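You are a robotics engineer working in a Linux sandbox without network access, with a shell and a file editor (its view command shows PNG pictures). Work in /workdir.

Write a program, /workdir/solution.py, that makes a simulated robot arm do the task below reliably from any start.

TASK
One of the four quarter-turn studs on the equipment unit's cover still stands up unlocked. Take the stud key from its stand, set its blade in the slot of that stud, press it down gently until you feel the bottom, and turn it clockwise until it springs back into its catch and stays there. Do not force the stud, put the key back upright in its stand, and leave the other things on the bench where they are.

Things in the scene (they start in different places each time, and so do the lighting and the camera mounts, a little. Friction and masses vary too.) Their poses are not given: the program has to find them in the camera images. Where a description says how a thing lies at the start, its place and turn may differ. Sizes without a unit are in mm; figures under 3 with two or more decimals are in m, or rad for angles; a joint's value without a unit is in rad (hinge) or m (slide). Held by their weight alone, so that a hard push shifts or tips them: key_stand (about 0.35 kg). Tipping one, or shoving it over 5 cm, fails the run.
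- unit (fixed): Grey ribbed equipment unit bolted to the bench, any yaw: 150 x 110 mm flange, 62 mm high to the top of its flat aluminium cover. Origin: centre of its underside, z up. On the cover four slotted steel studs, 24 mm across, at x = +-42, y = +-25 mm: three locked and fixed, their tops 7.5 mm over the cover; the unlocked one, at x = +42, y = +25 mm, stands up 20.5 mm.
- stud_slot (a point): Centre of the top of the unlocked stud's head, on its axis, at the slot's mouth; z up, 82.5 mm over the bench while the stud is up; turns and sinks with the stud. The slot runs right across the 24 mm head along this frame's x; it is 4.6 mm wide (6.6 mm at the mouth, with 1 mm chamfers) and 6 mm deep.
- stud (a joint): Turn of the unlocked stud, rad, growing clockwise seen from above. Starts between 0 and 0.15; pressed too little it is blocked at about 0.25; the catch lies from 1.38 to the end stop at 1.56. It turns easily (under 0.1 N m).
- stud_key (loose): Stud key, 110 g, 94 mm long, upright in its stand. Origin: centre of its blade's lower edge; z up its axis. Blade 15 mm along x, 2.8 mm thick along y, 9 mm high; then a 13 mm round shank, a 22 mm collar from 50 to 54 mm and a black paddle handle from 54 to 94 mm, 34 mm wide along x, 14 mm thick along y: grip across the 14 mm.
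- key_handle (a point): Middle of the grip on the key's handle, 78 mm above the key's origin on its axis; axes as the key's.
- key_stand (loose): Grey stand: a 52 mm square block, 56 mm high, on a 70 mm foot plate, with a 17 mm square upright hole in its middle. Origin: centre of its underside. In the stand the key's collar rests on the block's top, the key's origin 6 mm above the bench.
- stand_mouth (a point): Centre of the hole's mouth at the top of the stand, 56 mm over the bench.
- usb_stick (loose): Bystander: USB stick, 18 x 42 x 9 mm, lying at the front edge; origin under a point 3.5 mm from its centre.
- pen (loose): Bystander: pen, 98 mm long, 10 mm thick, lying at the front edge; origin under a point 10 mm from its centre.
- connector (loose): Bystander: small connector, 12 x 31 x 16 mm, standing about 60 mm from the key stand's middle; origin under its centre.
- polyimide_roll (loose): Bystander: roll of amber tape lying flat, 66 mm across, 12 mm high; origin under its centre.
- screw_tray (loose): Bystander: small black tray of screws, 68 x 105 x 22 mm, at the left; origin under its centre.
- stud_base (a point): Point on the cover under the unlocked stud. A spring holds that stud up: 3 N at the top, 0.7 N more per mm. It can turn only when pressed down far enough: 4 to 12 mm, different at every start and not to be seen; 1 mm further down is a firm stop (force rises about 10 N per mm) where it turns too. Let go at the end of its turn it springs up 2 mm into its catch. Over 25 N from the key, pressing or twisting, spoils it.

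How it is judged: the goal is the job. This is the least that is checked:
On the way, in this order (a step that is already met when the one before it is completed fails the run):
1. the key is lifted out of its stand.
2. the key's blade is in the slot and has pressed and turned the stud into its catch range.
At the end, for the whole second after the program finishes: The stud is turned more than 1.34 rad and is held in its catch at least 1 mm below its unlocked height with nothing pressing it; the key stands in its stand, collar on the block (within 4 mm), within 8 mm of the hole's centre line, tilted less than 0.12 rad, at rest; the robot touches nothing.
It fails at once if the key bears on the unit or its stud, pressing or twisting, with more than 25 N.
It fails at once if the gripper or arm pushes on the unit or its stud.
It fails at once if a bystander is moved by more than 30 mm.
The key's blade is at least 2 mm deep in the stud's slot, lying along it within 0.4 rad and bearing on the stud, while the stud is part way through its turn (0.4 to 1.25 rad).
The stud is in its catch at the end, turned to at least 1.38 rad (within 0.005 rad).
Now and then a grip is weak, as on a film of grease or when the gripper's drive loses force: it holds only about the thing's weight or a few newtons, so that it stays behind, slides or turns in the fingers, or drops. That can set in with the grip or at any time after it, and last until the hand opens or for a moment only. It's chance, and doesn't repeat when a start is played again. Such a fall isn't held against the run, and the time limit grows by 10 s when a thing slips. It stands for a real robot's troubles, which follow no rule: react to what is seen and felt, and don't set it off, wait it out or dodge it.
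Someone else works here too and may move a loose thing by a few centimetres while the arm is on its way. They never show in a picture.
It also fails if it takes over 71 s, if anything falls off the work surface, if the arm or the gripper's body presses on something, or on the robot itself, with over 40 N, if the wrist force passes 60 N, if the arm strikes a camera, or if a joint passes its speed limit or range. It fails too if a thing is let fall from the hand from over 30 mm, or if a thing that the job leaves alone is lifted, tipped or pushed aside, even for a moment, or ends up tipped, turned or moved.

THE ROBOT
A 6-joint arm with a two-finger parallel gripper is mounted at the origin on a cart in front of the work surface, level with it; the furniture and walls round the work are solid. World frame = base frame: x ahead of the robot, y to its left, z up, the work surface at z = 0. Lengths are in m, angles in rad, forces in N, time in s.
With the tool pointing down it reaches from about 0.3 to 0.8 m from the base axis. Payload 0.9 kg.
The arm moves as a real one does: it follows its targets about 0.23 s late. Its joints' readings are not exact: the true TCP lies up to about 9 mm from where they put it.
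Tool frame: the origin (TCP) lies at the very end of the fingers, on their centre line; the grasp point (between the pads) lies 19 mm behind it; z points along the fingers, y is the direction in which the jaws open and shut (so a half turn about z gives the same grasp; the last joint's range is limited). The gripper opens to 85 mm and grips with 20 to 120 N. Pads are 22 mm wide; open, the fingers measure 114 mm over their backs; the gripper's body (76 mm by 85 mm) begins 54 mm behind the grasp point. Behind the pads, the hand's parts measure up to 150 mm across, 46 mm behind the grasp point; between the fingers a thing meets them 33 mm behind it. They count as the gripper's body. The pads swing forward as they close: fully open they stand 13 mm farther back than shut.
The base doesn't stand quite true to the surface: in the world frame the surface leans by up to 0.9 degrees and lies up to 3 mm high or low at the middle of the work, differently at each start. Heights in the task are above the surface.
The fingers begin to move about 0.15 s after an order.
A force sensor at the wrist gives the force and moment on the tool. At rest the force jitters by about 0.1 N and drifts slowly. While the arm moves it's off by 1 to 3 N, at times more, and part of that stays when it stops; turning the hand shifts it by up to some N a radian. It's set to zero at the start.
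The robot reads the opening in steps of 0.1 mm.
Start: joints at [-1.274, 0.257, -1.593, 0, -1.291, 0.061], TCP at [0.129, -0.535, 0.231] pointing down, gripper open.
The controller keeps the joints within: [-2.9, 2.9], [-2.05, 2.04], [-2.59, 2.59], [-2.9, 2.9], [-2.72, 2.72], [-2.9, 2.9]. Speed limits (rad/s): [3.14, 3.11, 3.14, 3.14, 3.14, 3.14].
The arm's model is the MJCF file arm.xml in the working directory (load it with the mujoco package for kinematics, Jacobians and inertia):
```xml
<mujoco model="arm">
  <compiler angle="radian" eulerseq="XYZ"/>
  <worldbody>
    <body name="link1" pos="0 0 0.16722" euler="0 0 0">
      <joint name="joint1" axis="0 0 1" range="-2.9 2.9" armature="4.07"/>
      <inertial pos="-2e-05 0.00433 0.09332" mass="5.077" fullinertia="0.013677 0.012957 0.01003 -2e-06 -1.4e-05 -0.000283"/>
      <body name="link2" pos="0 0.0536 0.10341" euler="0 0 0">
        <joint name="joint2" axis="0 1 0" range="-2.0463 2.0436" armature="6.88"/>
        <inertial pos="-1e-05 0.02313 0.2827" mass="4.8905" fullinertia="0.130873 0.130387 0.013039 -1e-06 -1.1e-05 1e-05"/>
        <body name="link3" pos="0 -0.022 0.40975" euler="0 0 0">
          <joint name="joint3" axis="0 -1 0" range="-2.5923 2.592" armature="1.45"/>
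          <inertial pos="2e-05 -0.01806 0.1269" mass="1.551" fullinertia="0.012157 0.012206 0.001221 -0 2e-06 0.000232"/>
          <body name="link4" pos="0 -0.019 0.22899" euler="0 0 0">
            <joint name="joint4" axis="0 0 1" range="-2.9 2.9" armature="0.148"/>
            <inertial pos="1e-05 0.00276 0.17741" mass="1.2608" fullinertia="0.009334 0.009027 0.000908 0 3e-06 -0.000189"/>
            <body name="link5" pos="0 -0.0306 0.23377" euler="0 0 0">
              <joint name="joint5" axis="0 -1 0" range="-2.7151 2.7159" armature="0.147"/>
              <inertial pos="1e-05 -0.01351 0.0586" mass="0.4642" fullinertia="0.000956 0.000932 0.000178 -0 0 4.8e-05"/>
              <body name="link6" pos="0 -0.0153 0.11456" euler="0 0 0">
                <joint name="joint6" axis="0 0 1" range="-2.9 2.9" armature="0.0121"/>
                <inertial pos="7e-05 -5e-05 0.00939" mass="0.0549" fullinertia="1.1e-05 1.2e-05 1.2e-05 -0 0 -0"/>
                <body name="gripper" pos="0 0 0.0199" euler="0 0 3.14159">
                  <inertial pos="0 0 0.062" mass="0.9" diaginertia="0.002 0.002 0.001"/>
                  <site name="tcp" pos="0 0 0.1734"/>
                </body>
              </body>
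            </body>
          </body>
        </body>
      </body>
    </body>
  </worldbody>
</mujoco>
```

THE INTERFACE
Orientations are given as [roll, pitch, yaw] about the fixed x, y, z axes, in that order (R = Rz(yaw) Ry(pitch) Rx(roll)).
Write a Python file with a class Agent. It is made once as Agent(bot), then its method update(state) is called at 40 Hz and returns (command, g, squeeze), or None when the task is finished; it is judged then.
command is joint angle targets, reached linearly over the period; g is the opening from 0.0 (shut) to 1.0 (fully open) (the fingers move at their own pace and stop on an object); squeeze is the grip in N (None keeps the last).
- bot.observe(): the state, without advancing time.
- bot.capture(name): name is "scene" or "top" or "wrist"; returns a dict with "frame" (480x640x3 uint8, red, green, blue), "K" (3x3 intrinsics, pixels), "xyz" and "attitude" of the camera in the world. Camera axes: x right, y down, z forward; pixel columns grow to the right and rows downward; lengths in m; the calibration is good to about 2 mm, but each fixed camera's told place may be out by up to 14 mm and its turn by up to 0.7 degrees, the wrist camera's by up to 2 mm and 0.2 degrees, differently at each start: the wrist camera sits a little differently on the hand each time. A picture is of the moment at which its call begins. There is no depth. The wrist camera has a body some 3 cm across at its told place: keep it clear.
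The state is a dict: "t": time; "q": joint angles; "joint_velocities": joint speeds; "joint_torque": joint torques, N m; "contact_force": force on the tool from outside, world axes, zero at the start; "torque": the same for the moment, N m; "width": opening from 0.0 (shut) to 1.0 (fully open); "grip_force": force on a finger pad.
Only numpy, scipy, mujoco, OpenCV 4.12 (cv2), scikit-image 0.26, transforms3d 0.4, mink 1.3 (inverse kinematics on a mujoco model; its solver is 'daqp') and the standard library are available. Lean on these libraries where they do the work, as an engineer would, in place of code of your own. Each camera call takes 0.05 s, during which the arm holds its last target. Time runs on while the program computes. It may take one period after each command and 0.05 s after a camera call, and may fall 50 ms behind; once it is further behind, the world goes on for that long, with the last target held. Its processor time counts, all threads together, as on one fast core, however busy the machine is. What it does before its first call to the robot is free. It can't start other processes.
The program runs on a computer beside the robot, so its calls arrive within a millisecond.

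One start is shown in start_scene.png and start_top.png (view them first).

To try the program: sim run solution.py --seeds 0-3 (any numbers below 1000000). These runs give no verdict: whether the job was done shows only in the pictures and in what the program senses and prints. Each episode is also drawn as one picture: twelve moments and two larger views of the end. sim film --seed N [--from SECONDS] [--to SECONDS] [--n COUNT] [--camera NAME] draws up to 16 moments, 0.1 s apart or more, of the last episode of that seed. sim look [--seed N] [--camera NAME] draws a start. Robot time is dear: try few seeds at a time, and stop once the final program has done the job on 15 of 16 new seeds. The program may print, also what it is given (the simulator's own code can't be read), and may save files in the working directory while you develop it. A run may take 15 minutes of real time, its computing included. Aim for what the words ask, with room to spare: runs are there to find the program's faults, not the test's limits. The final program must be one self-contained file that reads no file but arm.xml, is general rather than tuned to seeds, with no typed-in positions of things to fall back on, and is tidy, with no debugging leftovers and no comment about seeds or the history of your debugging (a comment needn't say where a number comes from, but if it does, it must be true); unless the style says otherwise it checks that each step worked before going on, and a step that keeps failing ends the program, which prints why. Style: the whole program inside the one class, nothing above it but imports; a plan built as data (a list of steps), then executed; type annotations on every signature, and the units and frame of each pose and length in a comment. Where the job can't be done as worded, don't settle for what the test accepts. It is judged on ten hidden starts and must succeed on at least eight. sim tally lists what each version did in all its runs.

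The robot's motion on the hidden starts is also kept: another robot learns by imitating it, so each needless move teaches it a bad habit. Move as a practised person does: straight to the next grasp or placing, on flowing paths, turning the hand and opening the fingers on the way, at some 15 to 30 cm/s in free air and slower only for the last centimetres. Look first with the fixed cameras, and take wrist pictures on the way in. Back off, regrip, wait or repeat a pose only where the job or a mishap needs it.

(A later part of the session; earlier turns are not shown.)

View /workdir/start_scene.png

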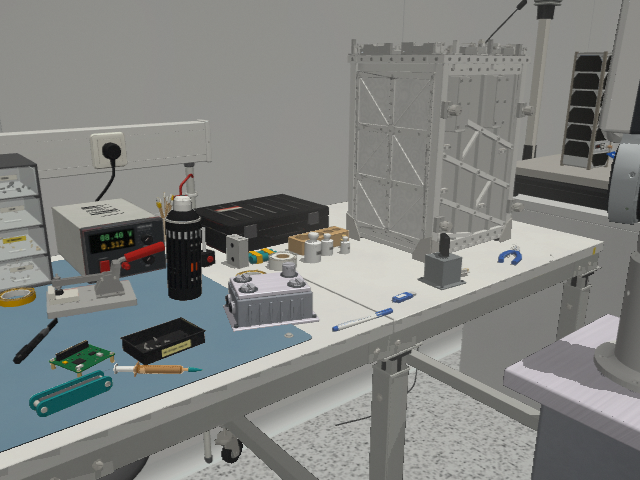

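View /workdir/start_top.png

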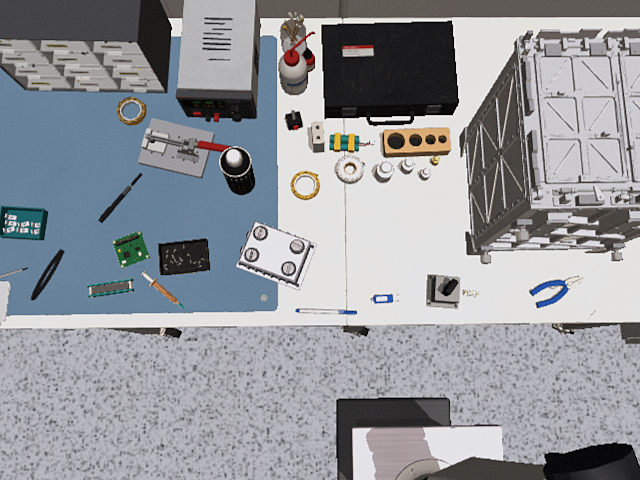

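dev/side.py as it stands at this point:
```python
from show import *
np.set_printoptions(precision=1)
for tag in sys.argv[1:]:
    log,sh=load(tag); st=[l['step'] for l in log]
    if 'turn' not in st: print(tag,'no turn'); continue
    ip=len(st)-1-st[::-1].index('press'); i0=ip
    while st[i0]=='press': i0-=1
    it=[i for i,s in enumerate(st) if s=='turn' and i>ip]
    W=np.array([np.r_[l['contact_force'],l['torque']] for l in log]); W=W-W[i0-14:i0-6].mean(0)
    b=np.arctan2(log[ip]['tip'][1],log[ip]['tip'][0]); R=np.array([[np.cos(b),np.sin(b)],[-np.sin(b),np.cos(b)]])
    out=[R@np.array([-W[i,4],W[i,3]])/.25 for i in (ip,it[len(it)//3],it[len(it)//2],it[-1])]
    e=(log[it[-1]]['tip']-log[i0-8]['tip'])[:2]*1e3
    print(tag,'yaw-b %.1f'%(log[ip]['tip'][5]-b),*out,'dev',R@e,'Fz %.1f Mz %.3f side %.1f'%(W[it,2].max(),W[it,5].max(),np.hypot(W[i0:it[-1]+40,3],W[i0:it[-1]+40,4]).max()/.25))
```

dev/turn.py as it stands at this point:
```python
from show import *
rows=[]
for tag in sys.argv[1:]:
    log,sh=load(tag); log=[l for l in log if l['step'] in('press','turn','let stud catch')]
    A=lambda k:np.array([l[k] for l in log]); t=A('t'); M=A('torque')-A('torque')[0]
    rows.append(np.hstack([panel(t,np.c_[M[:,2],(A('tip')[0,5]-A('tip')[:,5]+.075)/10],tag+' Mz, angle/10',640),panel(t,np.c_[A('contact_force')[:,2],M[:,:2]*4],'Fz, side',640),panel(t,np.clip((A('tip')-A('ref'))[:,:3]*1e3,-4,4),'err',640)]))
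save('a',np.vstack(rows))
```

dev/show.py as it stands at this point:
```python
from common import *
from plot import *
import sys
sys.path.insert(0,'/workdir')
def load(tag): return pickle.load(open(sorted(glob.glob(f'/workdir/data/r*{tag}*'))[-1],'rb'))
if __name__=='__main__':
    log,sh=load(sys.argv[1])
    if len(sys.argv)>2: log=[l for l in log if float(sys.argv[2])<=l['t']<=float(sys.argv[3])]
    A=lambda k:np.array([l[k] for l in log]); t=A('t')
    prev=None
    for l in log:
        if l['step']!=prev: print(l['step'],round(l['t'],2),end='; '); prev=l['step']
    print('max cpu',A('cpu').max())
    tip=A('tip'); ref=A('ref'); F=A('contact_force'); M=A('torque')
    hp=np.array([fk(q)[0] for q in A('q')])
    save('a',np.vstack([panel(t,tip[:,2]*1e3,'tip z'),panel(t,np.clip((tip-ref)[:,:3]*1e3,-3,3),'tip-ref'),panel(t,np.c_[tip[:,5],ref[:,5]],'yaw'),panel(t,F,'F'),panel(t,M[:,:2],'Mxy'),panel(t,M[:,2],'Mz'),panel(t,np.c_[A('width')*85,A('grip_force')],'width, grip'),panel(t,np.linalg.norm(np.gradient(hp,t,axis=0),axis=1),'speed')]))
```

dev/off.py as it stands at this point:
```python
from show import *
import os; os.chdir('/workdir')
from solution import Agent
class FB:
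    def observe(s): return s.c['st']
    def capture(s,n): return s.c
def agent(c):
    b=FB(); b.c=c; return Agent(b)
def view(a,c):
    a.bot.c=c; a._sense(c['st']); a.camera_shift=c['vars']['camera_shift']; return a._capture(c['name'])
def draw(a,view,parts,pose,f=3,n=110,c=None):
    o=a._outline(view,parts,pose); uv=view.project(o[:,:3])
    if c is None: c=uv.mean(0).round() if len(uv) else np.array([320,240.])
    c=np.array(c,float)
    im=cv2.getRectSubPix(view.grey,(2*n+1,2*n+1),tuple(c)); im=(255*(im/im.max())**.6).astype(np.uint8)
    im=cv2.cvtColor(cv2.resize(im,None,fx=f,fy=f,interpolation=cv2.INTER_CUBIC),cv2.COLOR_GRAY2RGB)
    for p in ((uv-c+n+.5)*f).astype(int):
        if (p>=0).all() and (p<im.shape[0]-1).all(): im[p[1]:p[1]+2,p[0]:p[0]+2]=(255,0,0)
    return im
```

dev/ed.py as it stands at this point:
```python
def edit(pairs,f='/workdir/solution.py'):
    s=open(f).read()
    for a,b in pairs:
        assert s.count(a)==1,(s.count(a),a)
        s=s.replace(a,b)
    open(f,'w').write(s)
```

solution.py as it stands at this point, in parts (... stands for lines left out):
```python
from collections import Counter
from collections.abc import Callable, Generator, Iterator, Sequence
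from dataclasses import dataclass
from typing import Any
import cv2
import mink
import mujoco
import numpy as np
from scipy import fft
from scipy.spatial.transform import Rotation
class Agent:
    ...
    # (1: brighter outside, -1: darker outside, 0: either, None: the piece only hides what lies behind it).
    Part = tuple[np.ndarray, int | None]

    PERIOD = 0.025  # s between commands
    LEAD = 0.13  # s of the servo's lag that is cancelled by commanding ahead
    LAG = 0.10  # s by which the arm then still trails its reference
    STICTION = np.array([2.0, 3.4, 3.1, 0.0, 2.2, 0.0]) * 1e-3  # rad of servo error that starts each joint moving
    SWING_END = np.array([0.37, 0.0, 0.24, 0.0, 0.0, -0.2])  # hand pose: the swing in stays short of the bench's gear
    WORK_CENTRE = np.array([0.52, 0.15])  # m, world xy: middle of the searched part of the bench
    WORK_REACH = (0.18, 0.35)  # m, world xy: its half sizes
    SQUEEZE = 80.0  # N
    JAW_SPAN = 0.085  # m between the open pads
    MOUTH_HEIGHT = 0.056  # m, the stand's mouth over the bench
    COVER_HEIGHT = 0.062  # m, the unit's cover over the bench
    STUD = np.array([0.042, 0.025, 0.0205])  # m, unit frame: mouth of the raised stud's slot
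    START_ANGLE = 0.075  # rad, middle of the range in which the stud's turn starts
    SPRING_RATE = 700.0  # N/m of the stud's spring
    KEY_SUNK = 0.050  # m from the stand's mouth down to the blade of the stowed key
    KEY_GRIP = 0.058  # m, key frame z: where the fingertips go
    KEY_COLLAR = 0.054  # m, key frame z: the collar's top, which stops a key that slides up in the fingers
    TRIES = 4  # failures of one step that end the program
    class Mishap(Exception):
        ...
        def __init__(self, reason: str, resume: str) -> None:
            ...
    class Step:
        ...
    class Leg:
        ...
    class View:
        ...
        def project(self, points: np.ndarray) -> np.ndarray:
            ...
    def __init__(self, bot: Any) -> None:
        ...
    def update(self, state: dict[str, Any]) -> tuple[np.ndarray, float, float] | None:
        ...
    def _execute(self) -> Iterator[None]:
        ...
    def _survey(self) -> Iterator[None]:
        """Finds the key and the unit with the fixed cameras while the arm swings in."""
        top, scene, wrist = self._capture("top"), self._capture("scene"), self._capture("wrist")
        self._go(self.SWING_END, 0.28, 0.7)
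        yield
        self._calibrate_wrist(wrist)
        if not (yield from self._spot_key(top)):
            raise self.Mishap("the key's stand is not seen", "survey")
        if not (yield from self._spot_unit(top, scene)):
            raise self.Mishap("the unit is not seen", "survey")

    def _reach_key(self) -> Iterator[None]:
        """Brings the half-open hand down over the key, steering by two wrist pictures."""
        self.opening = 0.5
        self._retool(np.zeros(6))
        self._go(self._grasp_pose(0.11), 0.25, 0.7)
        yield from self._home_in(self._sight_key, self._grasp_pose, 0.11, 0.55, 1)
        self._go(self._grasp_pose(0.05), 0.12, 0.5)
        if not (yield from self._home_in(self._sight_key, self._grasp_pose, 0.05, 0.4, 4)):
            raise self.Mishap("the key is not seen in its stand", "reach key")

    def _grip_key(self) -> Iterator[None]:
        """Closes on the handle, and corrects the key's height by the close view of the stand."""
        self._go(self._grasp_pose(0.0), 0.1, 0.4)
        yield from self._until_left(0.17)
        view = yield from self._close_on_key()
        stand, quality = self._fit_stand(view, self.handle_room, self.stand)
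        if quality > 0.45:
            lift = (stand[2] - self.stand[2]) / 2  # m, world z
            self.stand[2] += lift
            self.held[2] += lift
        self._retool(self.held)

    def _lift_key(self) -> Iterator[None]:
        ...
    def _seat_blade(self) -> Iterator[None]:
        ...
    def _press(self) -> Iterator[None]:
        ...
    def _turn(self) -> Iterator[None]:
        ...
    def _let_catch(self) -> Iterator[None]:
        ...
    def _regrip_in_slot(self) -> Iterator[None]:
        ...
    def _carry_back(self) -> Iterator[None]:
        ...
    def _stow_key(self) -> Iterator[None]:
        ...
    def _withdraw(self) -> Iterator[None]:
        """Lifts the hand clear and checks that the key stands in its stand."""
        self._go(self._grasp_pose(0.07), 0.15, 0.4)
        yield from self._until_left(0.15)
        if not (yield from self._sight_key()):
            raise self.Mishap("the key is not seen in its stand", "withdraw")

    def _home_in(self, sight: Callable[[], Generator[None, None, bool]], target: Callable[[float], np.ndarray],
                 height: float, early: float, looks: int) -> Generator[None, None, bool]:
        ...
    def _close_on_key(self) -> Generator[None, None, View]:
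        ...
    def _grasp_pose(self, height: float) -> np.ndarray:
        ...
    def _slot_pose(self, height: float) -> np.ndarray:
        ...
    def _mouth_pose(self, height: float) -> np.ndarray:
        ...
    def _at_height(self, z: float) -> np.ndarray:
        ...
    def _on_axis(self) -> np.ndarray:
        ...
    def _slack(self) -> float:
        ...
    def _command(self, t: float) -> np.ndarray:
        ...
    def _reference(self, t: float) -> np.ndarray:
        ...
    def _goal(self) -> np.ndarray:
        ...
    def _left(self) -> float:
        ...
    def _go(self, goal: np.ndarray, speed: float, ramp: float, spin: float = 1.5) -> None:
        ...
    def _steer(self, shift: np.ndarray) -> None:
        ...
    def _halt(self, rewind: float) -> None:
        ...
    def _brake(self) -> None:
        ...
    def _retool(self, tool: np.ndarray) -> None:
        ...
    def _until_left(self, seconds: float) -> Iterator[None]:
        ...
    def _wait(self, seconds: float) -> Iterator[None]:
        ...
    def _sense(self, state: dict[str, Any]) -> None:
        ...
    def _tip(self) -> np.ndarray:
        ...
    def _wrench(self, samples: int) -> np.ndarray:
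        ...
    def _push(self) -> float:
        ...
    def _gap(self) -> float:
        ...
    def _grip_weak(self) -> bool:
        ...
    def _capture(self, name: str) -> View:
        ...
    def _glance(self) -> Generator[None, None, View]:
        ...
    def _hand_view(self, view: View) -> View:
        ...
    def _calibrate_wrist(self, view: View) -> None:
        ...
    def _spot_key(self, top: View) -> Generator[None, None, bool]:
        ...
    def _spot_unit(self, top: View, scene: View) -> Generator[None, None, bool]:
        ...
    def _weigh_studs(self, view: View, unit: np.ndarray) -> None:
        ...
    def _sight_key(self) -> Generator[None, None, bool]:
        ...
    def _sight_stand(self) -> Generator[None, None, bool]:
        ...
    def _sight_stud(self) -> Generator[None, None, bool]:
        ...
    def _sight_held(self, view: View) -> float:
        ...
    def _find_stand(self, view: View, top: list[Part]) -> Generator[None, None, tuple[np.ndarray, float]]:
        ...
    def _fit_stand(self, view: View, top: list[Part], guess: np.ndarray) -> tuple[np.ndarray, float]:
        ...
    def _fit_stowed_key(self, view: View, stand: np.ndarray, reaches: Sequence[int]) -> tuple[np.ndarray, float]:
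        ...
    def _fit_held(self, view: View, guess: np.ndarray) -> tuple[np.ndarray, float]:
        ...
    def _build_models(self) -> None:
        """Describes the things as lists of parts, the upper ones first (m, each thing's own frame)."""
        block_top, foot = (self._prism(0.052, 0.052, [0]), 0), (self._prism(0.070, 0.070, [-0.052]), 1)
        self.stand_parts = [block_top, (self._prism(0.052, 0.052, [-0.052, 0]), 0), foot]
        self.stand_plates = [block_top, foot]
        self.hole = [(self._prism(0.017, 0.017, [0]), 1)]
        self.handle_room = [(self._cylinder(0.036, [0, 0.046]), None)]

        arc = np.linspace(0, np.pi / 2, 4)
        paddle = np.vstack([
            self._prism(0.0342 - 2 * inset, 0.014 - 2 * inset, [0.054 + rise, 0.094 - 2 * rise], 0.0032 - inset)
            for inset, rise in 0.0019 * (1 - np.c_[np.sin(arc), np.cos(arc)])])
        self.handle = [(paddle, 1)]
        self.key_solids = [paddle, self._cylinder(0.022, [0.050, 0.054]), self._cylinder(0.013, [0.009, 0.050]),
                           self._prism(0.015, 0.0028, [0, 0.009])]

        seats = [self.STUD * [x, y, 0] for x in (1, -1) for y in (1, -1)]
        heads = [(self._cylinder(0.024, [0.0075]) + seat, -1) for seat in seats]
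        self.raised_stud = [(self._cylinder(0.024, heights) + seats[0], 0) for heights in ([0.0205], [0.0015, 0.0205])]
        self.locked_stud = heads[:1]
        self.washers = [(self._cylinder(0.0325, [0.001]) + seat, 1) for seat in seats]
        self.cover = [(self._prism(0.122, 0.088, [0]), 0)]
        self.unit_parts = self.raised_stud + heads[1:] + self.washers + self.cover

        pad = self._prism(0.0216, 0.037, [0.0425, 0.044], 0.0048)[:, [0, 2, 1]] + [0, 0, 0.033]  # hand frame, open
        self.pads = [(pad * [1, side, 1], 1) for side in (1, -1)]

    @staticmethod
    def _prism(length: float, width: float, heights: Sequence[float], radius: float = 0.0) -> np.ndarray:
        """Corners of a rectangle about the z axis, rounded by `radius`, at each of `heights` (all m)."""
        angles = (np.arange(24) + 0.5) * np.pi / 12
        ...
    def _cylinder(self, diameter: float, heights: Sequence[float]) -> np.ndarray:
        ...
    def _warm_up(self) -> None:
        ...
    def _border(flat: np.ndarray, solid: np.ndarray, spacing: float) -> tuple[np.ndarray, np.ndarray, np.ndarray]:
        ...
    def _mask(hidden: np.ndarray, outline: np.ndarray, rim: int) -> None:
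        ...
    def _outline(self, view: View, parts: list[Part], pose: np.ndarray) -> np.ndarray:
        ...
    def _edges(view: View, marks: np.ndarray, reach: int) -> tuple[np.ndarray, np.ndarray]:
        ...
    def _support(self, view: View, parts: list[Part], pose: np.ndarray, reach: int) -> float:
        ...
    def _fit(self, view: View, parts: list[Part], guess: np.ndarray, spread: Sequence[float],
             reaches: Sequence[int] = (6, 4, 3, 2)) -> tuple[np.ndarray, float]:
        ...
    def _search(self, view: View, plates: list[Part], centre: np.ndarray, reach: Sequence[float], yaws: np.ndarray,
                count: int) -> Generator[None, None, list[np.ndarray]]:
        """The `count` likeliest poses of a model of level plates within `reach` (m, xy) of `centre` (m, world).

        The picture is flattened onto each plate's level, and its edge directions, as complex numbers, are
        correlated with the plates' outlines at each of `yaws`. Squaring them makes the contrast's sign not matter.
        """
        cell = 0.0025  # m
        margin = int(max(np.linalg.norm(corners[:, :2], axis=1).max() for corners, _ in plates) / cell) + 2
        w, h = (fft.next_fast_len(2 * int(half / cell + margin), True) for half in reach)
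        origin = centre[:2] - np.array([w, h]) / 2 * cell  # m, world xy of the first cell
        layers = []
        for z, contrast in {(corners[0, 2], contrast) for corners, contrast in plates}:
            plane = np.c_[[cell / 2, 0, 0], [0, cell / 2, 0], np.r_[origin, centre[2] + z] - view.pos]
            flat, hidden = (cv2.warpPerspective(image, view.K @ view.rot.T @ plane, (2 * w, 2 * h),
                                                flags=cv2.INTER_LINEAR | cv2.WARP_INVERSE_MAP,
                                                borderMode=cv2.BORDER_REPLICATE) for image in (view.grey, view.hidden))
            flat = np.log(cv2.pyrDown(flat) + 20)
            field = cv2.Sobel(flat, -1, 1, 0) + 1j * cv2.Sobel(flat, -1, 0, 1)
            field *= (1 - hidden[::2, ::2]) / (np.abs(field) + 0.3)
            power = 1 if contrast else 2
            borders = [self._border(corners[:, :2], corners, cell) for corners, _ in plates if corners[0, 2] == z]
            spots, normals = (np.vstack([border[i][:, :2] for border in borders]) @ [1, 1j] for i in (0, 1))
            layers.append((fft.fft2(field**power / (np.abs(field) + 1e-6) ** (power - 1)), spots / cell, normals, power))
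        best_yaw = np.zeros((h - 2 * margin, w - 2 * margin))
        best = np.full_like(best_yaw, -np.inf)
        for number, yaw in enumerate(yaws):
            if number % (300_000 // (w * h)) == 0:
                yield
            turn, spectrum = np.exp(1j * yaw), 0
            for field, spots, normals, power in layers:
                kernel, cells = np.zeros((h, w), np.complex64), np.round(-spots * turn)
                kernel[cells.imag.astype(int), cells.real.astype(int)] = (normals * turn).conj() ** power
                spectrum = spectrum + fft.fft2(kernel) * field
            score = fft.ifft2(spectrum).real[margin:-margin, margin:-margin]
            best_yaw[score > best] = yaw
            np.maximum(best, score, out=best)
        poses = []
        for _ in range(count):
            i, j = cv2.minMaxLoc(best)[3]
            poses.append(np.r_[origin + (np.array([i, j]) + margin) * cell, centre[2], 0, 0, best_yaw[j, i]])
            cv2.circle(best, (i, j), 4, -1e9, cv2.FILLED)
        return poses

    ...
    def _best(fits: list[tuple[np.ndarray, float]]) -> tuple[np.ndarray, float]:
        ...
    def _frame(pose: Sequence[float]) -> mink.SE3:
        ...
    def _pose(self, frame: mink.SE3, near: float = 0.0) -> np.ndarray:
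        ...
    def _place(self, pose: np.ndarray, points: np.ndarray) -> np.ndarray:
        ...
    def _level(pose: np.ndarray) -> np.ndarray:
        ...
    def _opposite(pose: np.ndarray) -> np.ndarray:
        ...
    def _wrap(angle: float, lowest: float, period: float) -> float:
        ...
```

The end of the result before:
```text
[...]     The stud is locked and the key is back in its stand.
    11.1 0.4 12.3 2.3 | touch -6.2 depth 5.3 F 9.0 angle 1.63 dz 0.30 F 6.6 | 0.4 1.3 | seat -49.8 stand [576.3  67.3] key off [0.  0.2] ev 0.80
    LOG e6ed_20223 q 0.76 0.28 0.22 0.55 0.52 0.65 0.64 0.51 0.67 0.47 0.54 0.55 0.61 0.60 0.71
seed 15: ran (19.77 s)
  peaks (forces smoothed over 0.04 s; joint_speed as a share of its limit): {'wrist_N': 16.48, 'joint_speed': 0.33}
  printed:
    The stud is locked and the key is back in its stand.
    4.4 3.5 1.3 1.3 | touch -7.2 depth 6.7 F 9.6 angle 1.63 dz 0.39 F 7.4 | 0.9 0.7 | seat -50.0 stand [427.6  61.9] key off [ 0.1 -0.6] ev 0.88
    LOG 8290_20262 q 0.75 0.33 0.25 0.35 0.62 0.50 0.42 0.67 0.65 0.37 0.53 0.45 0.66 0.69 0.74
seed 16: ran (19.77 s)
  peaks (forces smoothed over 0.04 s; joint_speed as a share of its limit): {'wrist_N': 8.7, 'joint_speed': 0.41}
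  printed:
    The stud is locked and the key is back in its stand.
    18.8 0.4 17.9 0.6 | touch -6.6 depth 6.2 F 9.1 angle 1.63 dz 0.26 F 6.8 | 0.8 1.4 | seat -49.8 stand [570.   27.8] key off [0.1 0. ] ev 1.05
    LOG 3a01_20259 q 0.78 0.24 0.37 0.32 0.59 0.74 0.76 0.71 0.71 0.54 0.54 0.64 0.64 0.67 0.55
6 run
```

```bash
cd /workdir/dev; python side.py 176b 5d39 dc9c e6ed 8290 3a01; python turn.py 176b 5d39 dc9c e6ed 8290 3a01; cp ../pics/a.png ../pics/b.png; python show.py dc9c; cd ..; sim film --seed 13 --from 8 --to 15.5 --n 12 --camera wrist
```

View /workdir/pics/b.png

View /workdir/pics/a.png

```text
176b yaw-b 2.0 [-1.7 -0.3] [-3.7 -1.2] [-5.1 -1.7] [-6.1  0.4] dev [-0.3 -0.4] Fz 13.1 Mz 0.076 side 6.4
5d39 yaw-b -0.4 [-1.2 -0.7] [-0.  -0.1] [ 0.8 -1.1] [ 0.9 -2.2] dev [ 0.4 -0.1] Fz 10.5 Mz 0.084 side 2.6
dc9c yaw-b 1.1 [-2.1  0.9] [-2.5 -0. ] [-4.1 -0.1] [-3.3  1.3] dev [0.3 0. ] Fz 13.2 Mz 0.054 side 4.9
e6ed yaw-b -0.4 [-1.1 -0.5] [-1.1 -0.5] [-0.3 -0.5] [ 0.1 -1.1] dev [ 0.4 -0.1] Fz 9.7 Mz 0.050 side 1.5
8290 yaw-b 0.4 [-1.1  0.8] [-1.2  1.3] [-1.5  1.8] [-1.4  2.6] dev [0.3 0.1] Fz 10.6 Mz 0.037 side 2.9
3a01 yaw-b 1.7 [-1.3  0. ] [-3.1 -0.3] [-4.2 -0.1] [-4.9  1.9] dev [-0.3  0. ] Fz 10.3 Mz 0.043 side 5.5
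survey 0.0; reach key 0.62; grip key 4.72; lift key 5.92; seat blade 6.38; press 9.57; turn 11.22; let stud catch 13.82; carry back 14.75; stow key 16.8; withdraw 18.48; max cpu 0.20905831500000005
picture: /workdir/pics/part_1_13.png
```

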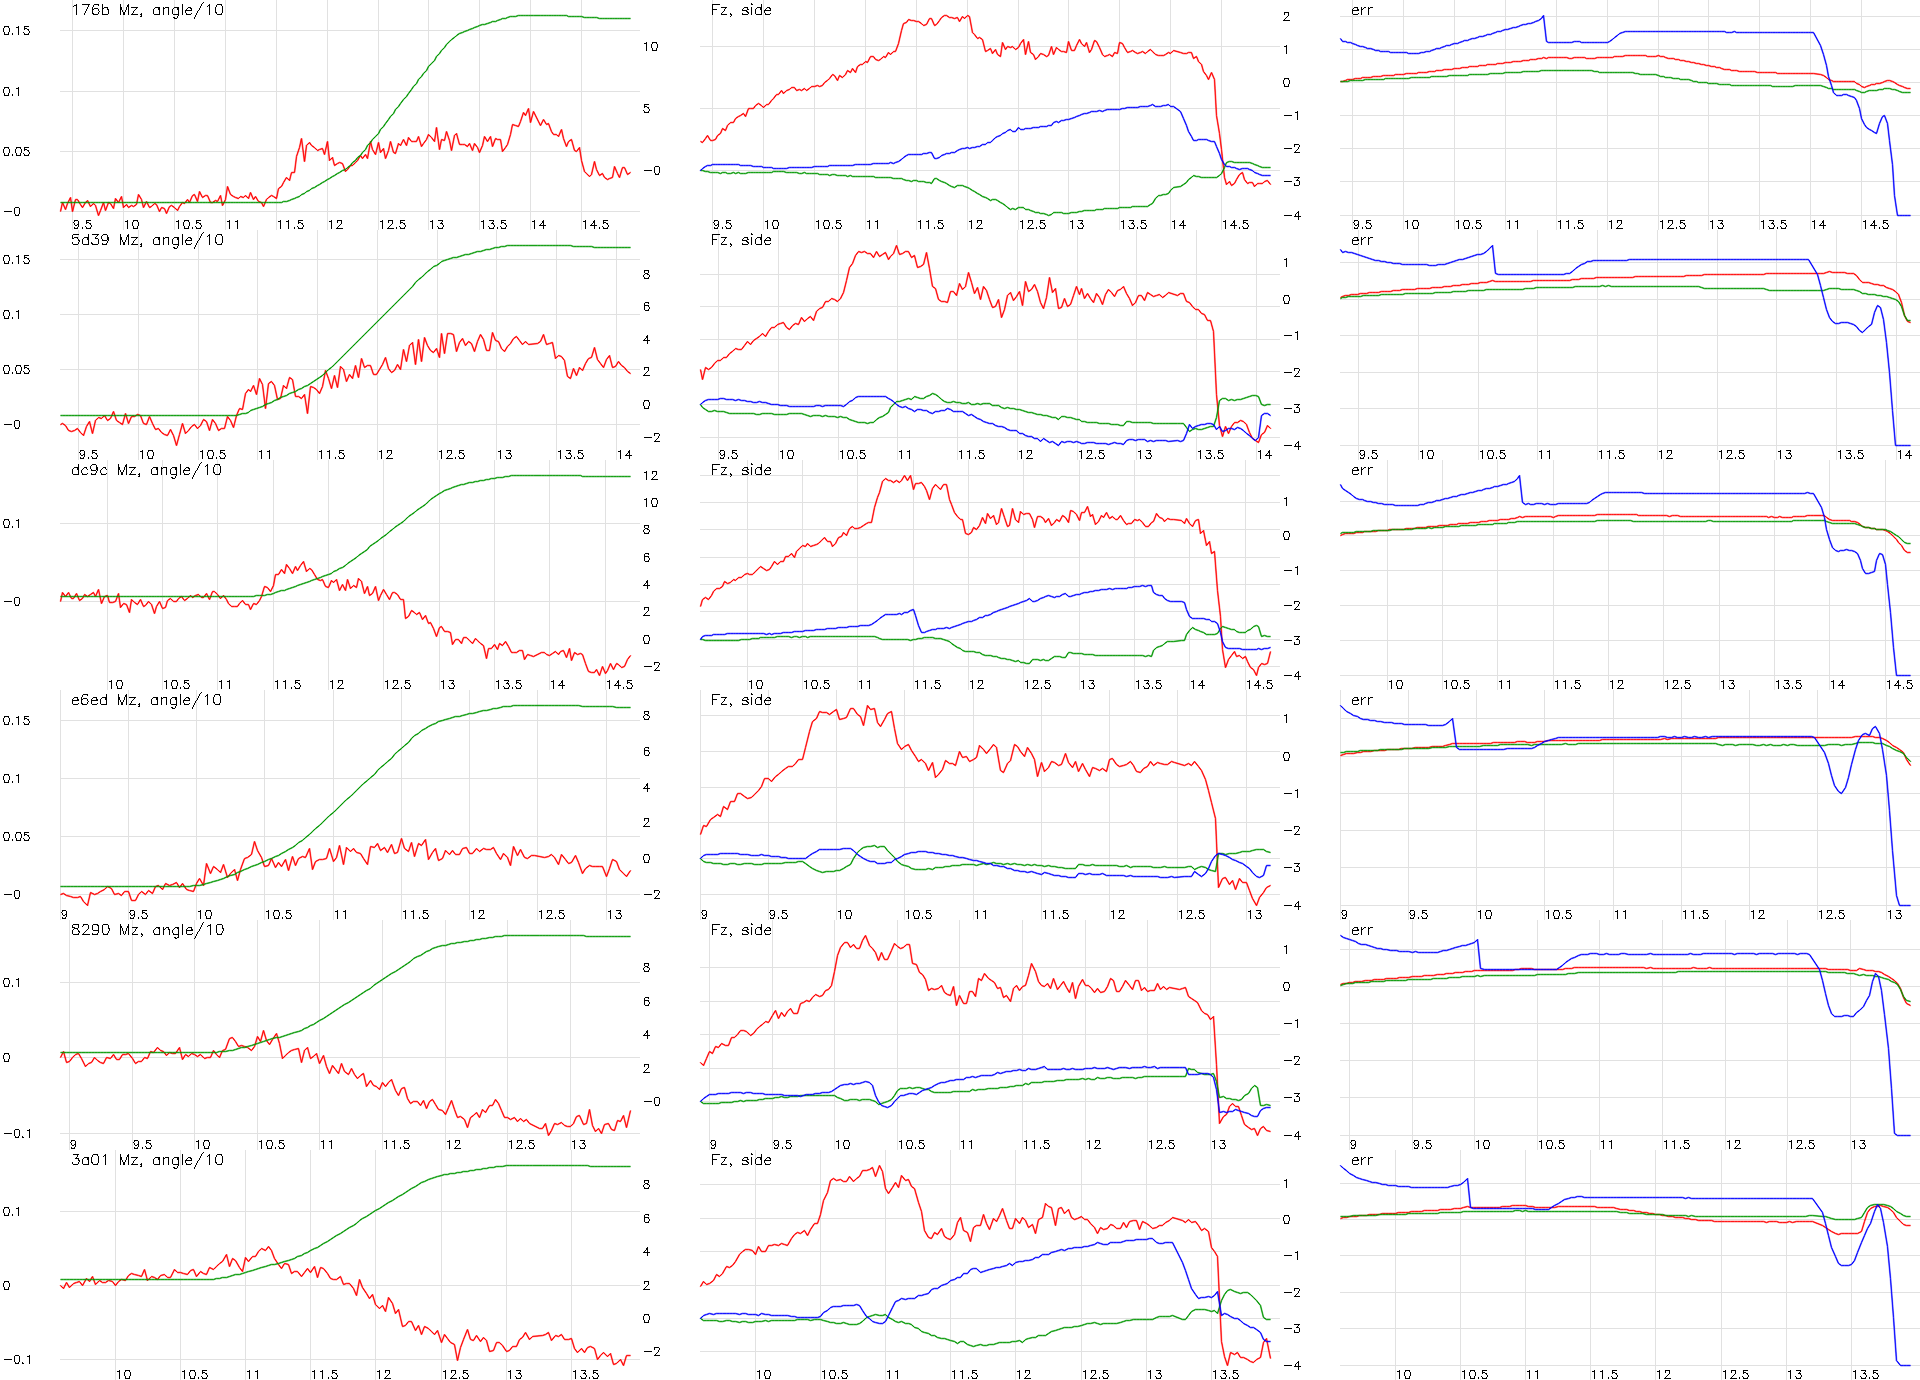

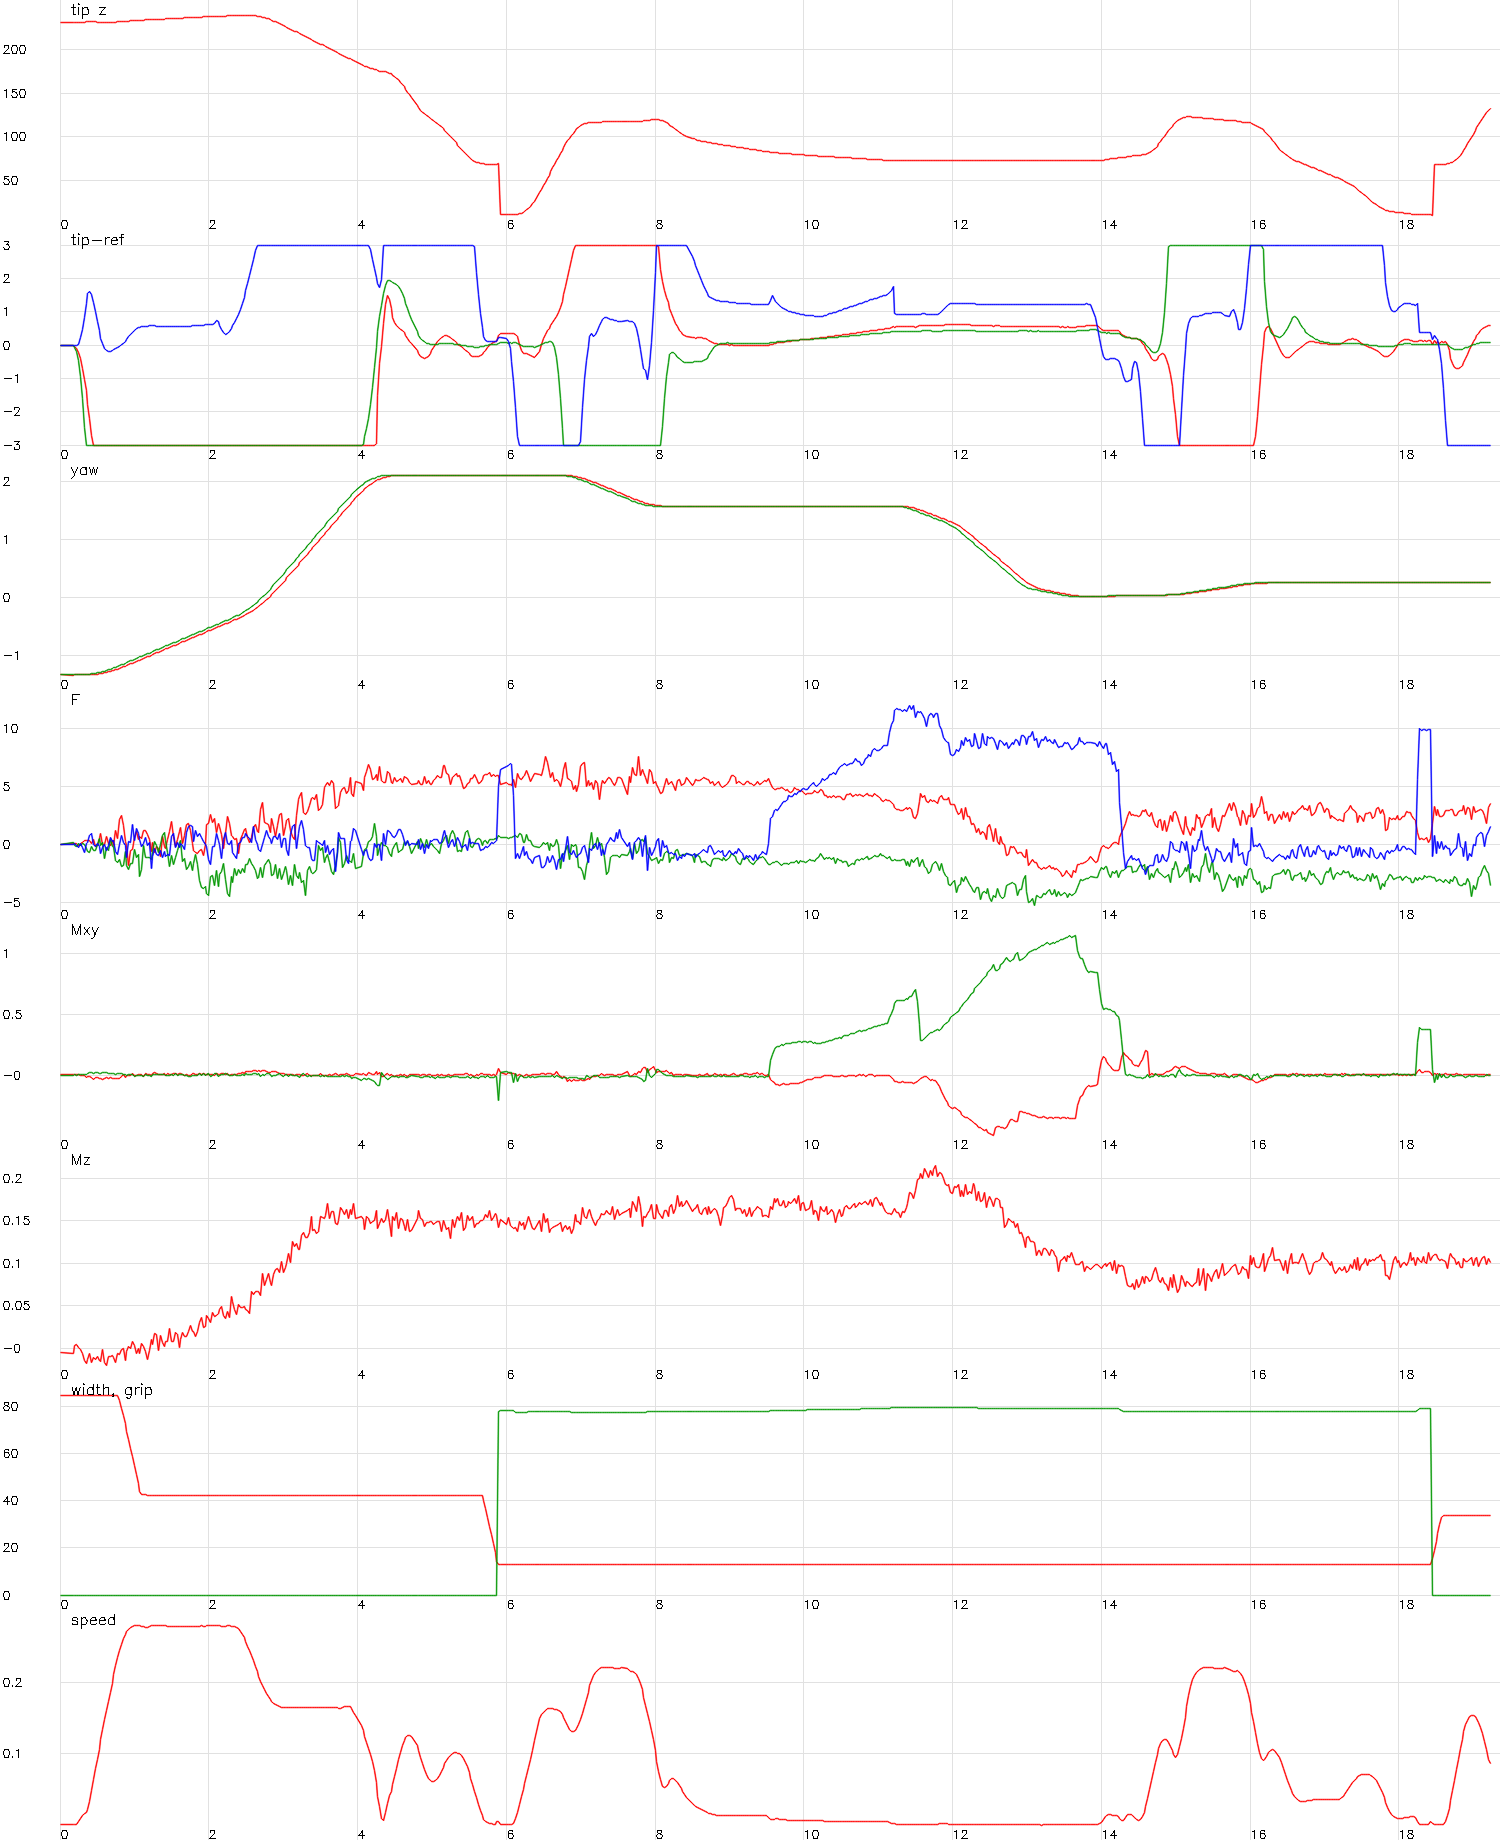

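```bash
cd /workdir/dev; cat > t10.py <<'E'
from off import *
np.set_printoptions(precision=2)
A=[];B=[]
for f in sorted(glob.glob('data/r*')):
    log,sh=pickle.load(open(f,'rb')); a=agent(sh[0])
    if 'held_seen' not in sh[-1]['vars']: continue
    ys=[]
    for c in sh:
        if c['name']=='wrist' and c['step'] in('seat blade','carry back'):
            v=a._hand_view(view(a,c)); P=[(a.key_solids[0],None),(a.key_solids[1],None),(a.key_solids[2],0),(a.key_solids[3],0)]
            p,q=a._fit(v,P,c['vars']['held'],[.001,.001,0,0,0,0],(3,2,2)); 
            if q>.45: ys.append((p-c['vars']['held'])[:2]*1e3)
    c1=[c for c in sh if c['step']=='grip key'][0]; c2=sh[-1]
    r=[]
    for c in ([c for c in sh if c['step']=='reach key'][-1],c2):
        c=dict(c,vars=dict(c['vars'],camera_shift=c2['vars']['camera_shift']))
        v=view(a,c); p,q=a._fit_stand(v,a.handle_room,c2['vars']['stand']); r.append((a.hand[5],p))
    Rz=lambda y:np.array([[np.cos(y),-np.sin(y)],[np.sin(y),np.cos(y)]])
    M=Rz(r[0][0])-Rz(r[1][0]); d=(r[0][1]-r[1][1])[:2]*1e3
    print(f[6:10],c2['vars']['camera_shift']*1e3,'dyaw %.2f'%(r[0][0]-r[1][0]),'bias',np.linalg.solve(M,d),'shank',*ys)
E
python t10.py
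```

View /workdir/pics/part_1_13.png

```text
176b [0.85 1.43 0.43] dyaw -1.31 bias [-0.65 -0.24] shank [0.35 0.13] [0.35 0.16] [0.37 0.15]
3a01 [ 0.29  0.79 -1.29] dyaw -1.20 bias [-0.53  0.13] shank [-0.25  0.26] [-0.13  0.29] [-0.28  0.29]
5d39 [-1.38  1.03 -1.73] dyaw 0.52 bias [-0.54  0.29] shank [0.19 0.37] [0.3  0.32] [0.24 0.32]
8290 [-1.04 -1.01 -1.48] dyaw -0.27 bias [-0.67  0.11] shank [-0.21  0.51] [-0.15  0.42] [-0.19  0.48] [-0.19  0.48]
dc9c [-0.64  2.02 -1.02] dyaw 1.86 bias [-0.29 -0.12] shank [-0.5   0.25] [-0.49  0.19] [-0.32  0.16]
e6ed [ 0.15  1.8  -0.82] dyaw -0.63 bias [-0.71  1.52] shank [-0.06  0.65] [-0.03  0.69] [-0.08  0.67] [-0.06  0.67]
```

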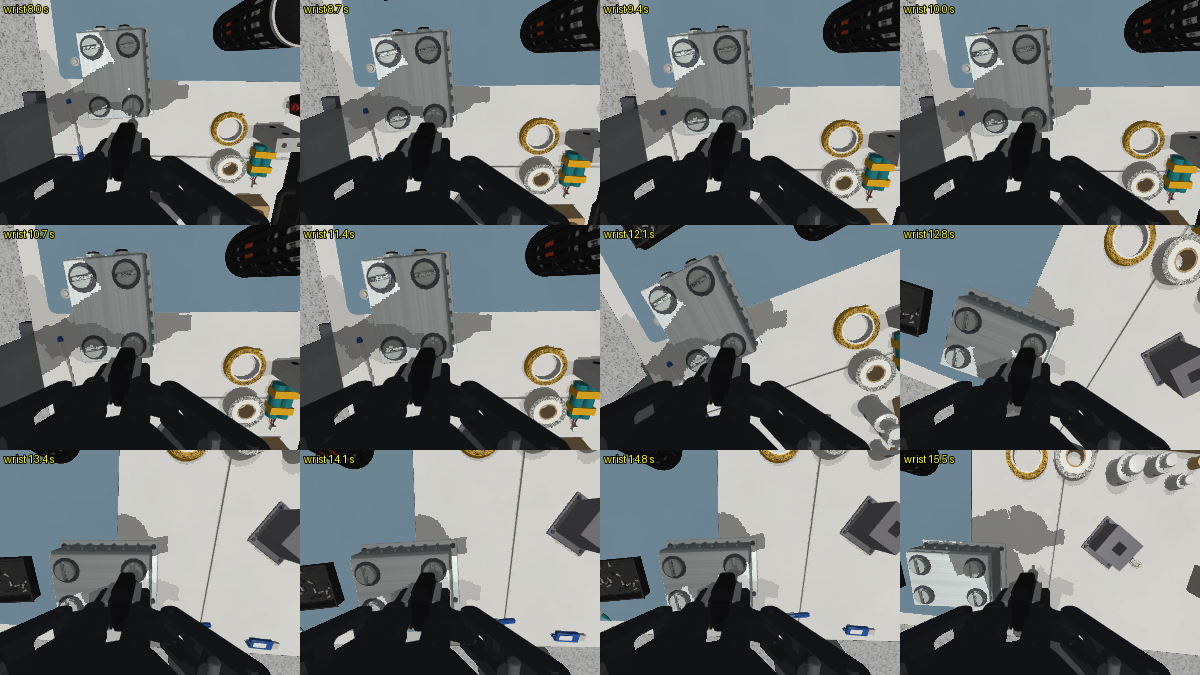

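```bash
cd /workdir/dev; python - <<'E'
from ed import edit
edit([
("""        pad = self._prism(0.0216, 0.037, [0.0425, 0.044], 0.0048)[:, [0, 2, 1]] + [0, 0, 0.033]  # hand frame, open
""","""        # Hand frame, fingers fully open: the rubber faces as they show in the wrist picture.
        pad = self._prism(0.0216, 0.037, [0.0425, 0.044], 0.0048)[:, [0, 2, 1]] + [0.0005, 0, 0.033]
"""),
("[0.37, 0.0, 0.24, 0.0, 0.0, -0.2]","[0.37, 0.0, 0.23, 0.0, 0.0, -1.0]"),
("""            raise self.Mishap("the key's stand is not seen", "survey")
""","""            raise self.Mishap("the key's stand is not seen", "survey")
        self._steer(np.array([0, 0, 0, 0, 0, 0.75 * (self.key[5] - self._goal()[5])]))
"""),
("""        yield from self._home_in(self._sight_key, self._grasp_pose, 0.11, 0.55, 1)
        self._go(self._grasp_pose(0.05), 0.12, 0.5)
""","""        self._go(self._grasp_pose(0.055), 0.11, 0.5)
        yield from self._home_in(self._sight_key, self._grasp_pose, 0.055, 0.95, 1)
"""),
("self._grasp_pose, 0.05, 0.4, 4)","self._grasp_pose, 0.055, 0.42, 4)"),
("""        yield from self._until_left(0.17)
""","""        yield from self._until_left(0.27)
"""),
("""            raise self.Mishap("the key is not seen in its stand", "withdraw")
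""","""            raise self.Mishap("the key is not seen in its stand", "withdraw")
        yield from self._until_left(-self.LAG)
"""),
("""            layers.append((fft.fft2(field**power / (np.abs(field) + 1e-6) ** (power - 1)), spots / cell, normals, power))
""","""            field = field**power / (np.abs(field) + 1e-6) ** (power - 1)
            layers.append((fft.fft2(field), spots / cell, normals, power))
"""),
])
E
cat > inject.py <<'E'


_Logged = Agent
class Agent(_Logged):
    MODE = '@MODE@'
    def __init__(s, bot):
        super().__init__(bot); s._done = set(); s._weak = False; s._open = 0; s._t0 = {}
    def once(s, k):
        if k in s._done: return False
        s._done.add(k); print('  INJECT', k, round(s.t, 2)); return True
    def _sight_stud(s):
        r = yield from super()._sight_stud()
        if 'C' in s.MODE and s._left() < .6 and s._goal()[2] < s._slot_pose(.01)[2] and s.once('stud off'):
            s.unit[:2] += .0035 * np.array([-np.sin(s.slot_yaw), np.cos(s.slot_yaw)])
        return r
    def _sight_stand(s):
        r = yield from super()._sight_stand()
        if 'C' in s.MODE and s._goal()[2] < s.stand[2] + .03 and s.once('stand off'):
            s.stand[:2] += .0035 * np.array([np.cos(s.stand[5]), np.sin(s.stand[5])])
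        return r
    def update(s, st):
        n = s.step.name; s._t0.setdefault(n, st['t']); dt = st['t'] - s._t0[n]; st = dict(st)
        if s.opening > 0: s._weak = False
        if 'A' in s.MODE:
            if n == 'lift key' and dt > .35 and s.once('weak lift'): s._weak = True
            if n == 'turn' and s.once('weak turn'): s._weak = True
        if 'M' in s.MODE:
            if n == 'survey' and s.stand[0] and dt > .45 and s.once('moved 1'): s.stand[:2] += [.03, .03]; s.key[:2] += [.03, .03]
            if n == 'turn' and s.once('moved 2'): s.stand[:2] += [-.035, .03]; s.stand[5] += .3
        if 'B' in s.MODE and n == 'seat blade' and dt > .6 and s.once('slide'): s._open = 1
        if 'F' in s.MODE and n == 'carry back' and dt > .4 and s.once('slide 2'): s._open = 1
        if 'D' in s.MODE and n == 'lift key' and s.once('stay'): s._open = 22
        if s._weak: st['grip_force'] = 10.
        out = super().update(st)
        if out is not None and s._open > 0:
            s._open -= 1; out = (out[0], .172, out[2])
        return out
E
cat > inj.sh <<'E'
#!/bin/bash
cd /workdir; cat solution.py dev/tail.py dev/inject.py | sed "s/@MODE@/$1/" > dev/inj_$1.py; sim run dev/inj_$1.py --seeds $2
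E
chmod +x inj.sh; ./inj.sh AM 17; ./inj.sh C 18; ./inj.sh BF 19; ./inj.sh D 20
```

```text
seed 17: ran (25.02 s)
  peaks (forces smoothed over 0.04 s; joint_speed as a share of its limit): {'wrist_N': 11.29, 'joint_speed': 0.36}
  printed:
      INJECT moved 1 0.45
      INJECT weak lift 5.55
    5.6 s, lift key: the grip is weak
    7.4 s, stow key: the stud is not locked yet, so the key is gripped anew
      INJECT weak turn 14.03
      INJECT moved 2 14.03
    17.2 s, let stud catch: the grip is weak, so the key is gripped anew
    The stud is locked and the key is back in its stand.
    WEAK 5.58..17.82 n=192 f=10.0
    0.0 37.0 0.2 15.6 1.4 | touch -6.6 depth 10.1 F 12.0 angle 1.63 dz 0.44 F 9.8 | 45.4 0.8 | seat -49.1 stand [606.1  11.7] key off [-0.1 -0.5] ev 0.97
    LOG 3339_20420 q 0.57 0.21 0.16 0.25 0.52 0.65 0.78 0.68 0.76 0.59 0.55 0.71 0.73 0.74 0.83
seed 17 drawn, picture: /workdir/pics/film_29_17.png
1 run
seed 18: ran (23.62 s)
  peaks (forces smoothed over 0.04 s; joint_speed as a share of its limit): {'wrist_N': 9.92, 'joint_speed': 0.46}
  printed:
      INJECT stud off 7.9
    8.6 s, seat blade: the blade missed the slot
      INJECT stand off 17.65
    18.2 s, stow key: the key caught on the stand's mouth
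    The stud is locked and the key is back in its stand.
    0.0 9.1 2.1 4.3 3.3 3.3 0.3 | touch -7.1 depth 7.8 F 10.3 angle 1.63 dz 0.26 F 8.0 | 1.1 3.7 3.4 0.1 | seat -50.0 stand [591.4 -15.9] key off [ 0.1 -0.1] ev 1.47
    LOG faac_20470 q 0.79 0.30 0.36 0.29 0.53 0.41 0.62 0.54 0.80 0.48 0.53 0.53 0.52 0.54 0.56 0.54 0.56 0.56 0.80
seed 18 drawn, picture: /workdir/pics/film_30_18.png
1 run
seed 19: ran (21.2 s)
  peaks (forces smoothed over 0.04 s; joint_speed as a share of its limit): {'wrist_N': 10.8, 'joint_speed': 0.33}
  printed:
      INJECT slide 6.17
      7.1 slip [ -0.2 -60.2  -0.8]
      INJECT slide 2 14.7
      15.5 slip [ -0.4 -61.8   1.2]
    The stud is locked and the key is back in its stand.
    WEAK 6.38..18.68 n=100 f=23.1
    0.0 14.6 4.0 0.5 11.4 1.6 | touch -7.6 depth 9.4 F 11.3 angle 1.63 dz 0.27 F 9.3 | 3.1 2.5 | seat -57.5 stand [511.  -1.] key off [ 0.5 -0.8] ev 0.98
    LOG c9e0_20527 q 0.64 0.32 0.20 0.34 0.53 0.38 0.58 0.59 0.74 0.60 0.68 0.36 0.54 0.57 0.63 0.66 0.66
seed 19 drawn, picture: /workdir/pics/film_31_19.png
1 run
seed 20: ran (22.35 s)
  peaks (forces smoothed over 0.04 s; joint_speed as a share of its limit): {'wrist_N': 45.32, 'joint_speed': 0.44}
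  printed:
      INJECT stay 4.83
    5.0 s, lift key: the grip is weak
    5.8 s, stow key: the stud is not locked yet, so the key is gripped anew
    The stud is locked and the key is back in its stand.
    WEAK 5.03..6.38 n=24 f=0.1
    0.0 19.0 0.1 17.7 0.5 | touch -6.5 depth 10.7 F 12.4 angle 1.63 dz 0.32 F 9.9 | 1.0 1.0 | seat -50.3 stand [528.4  -6. ] key off [-0.1 -0.1] ev 0.82
    LOG 588c_20571 q 0.64 0.39 0.30 0.35 0.50 0.46 0.58 0.61 0.67 0.47 0.57 0.61 0.64 0.62 0.71
seed 20 drawn, picture: /workdir/pics/film_32_20.png
1 run
```

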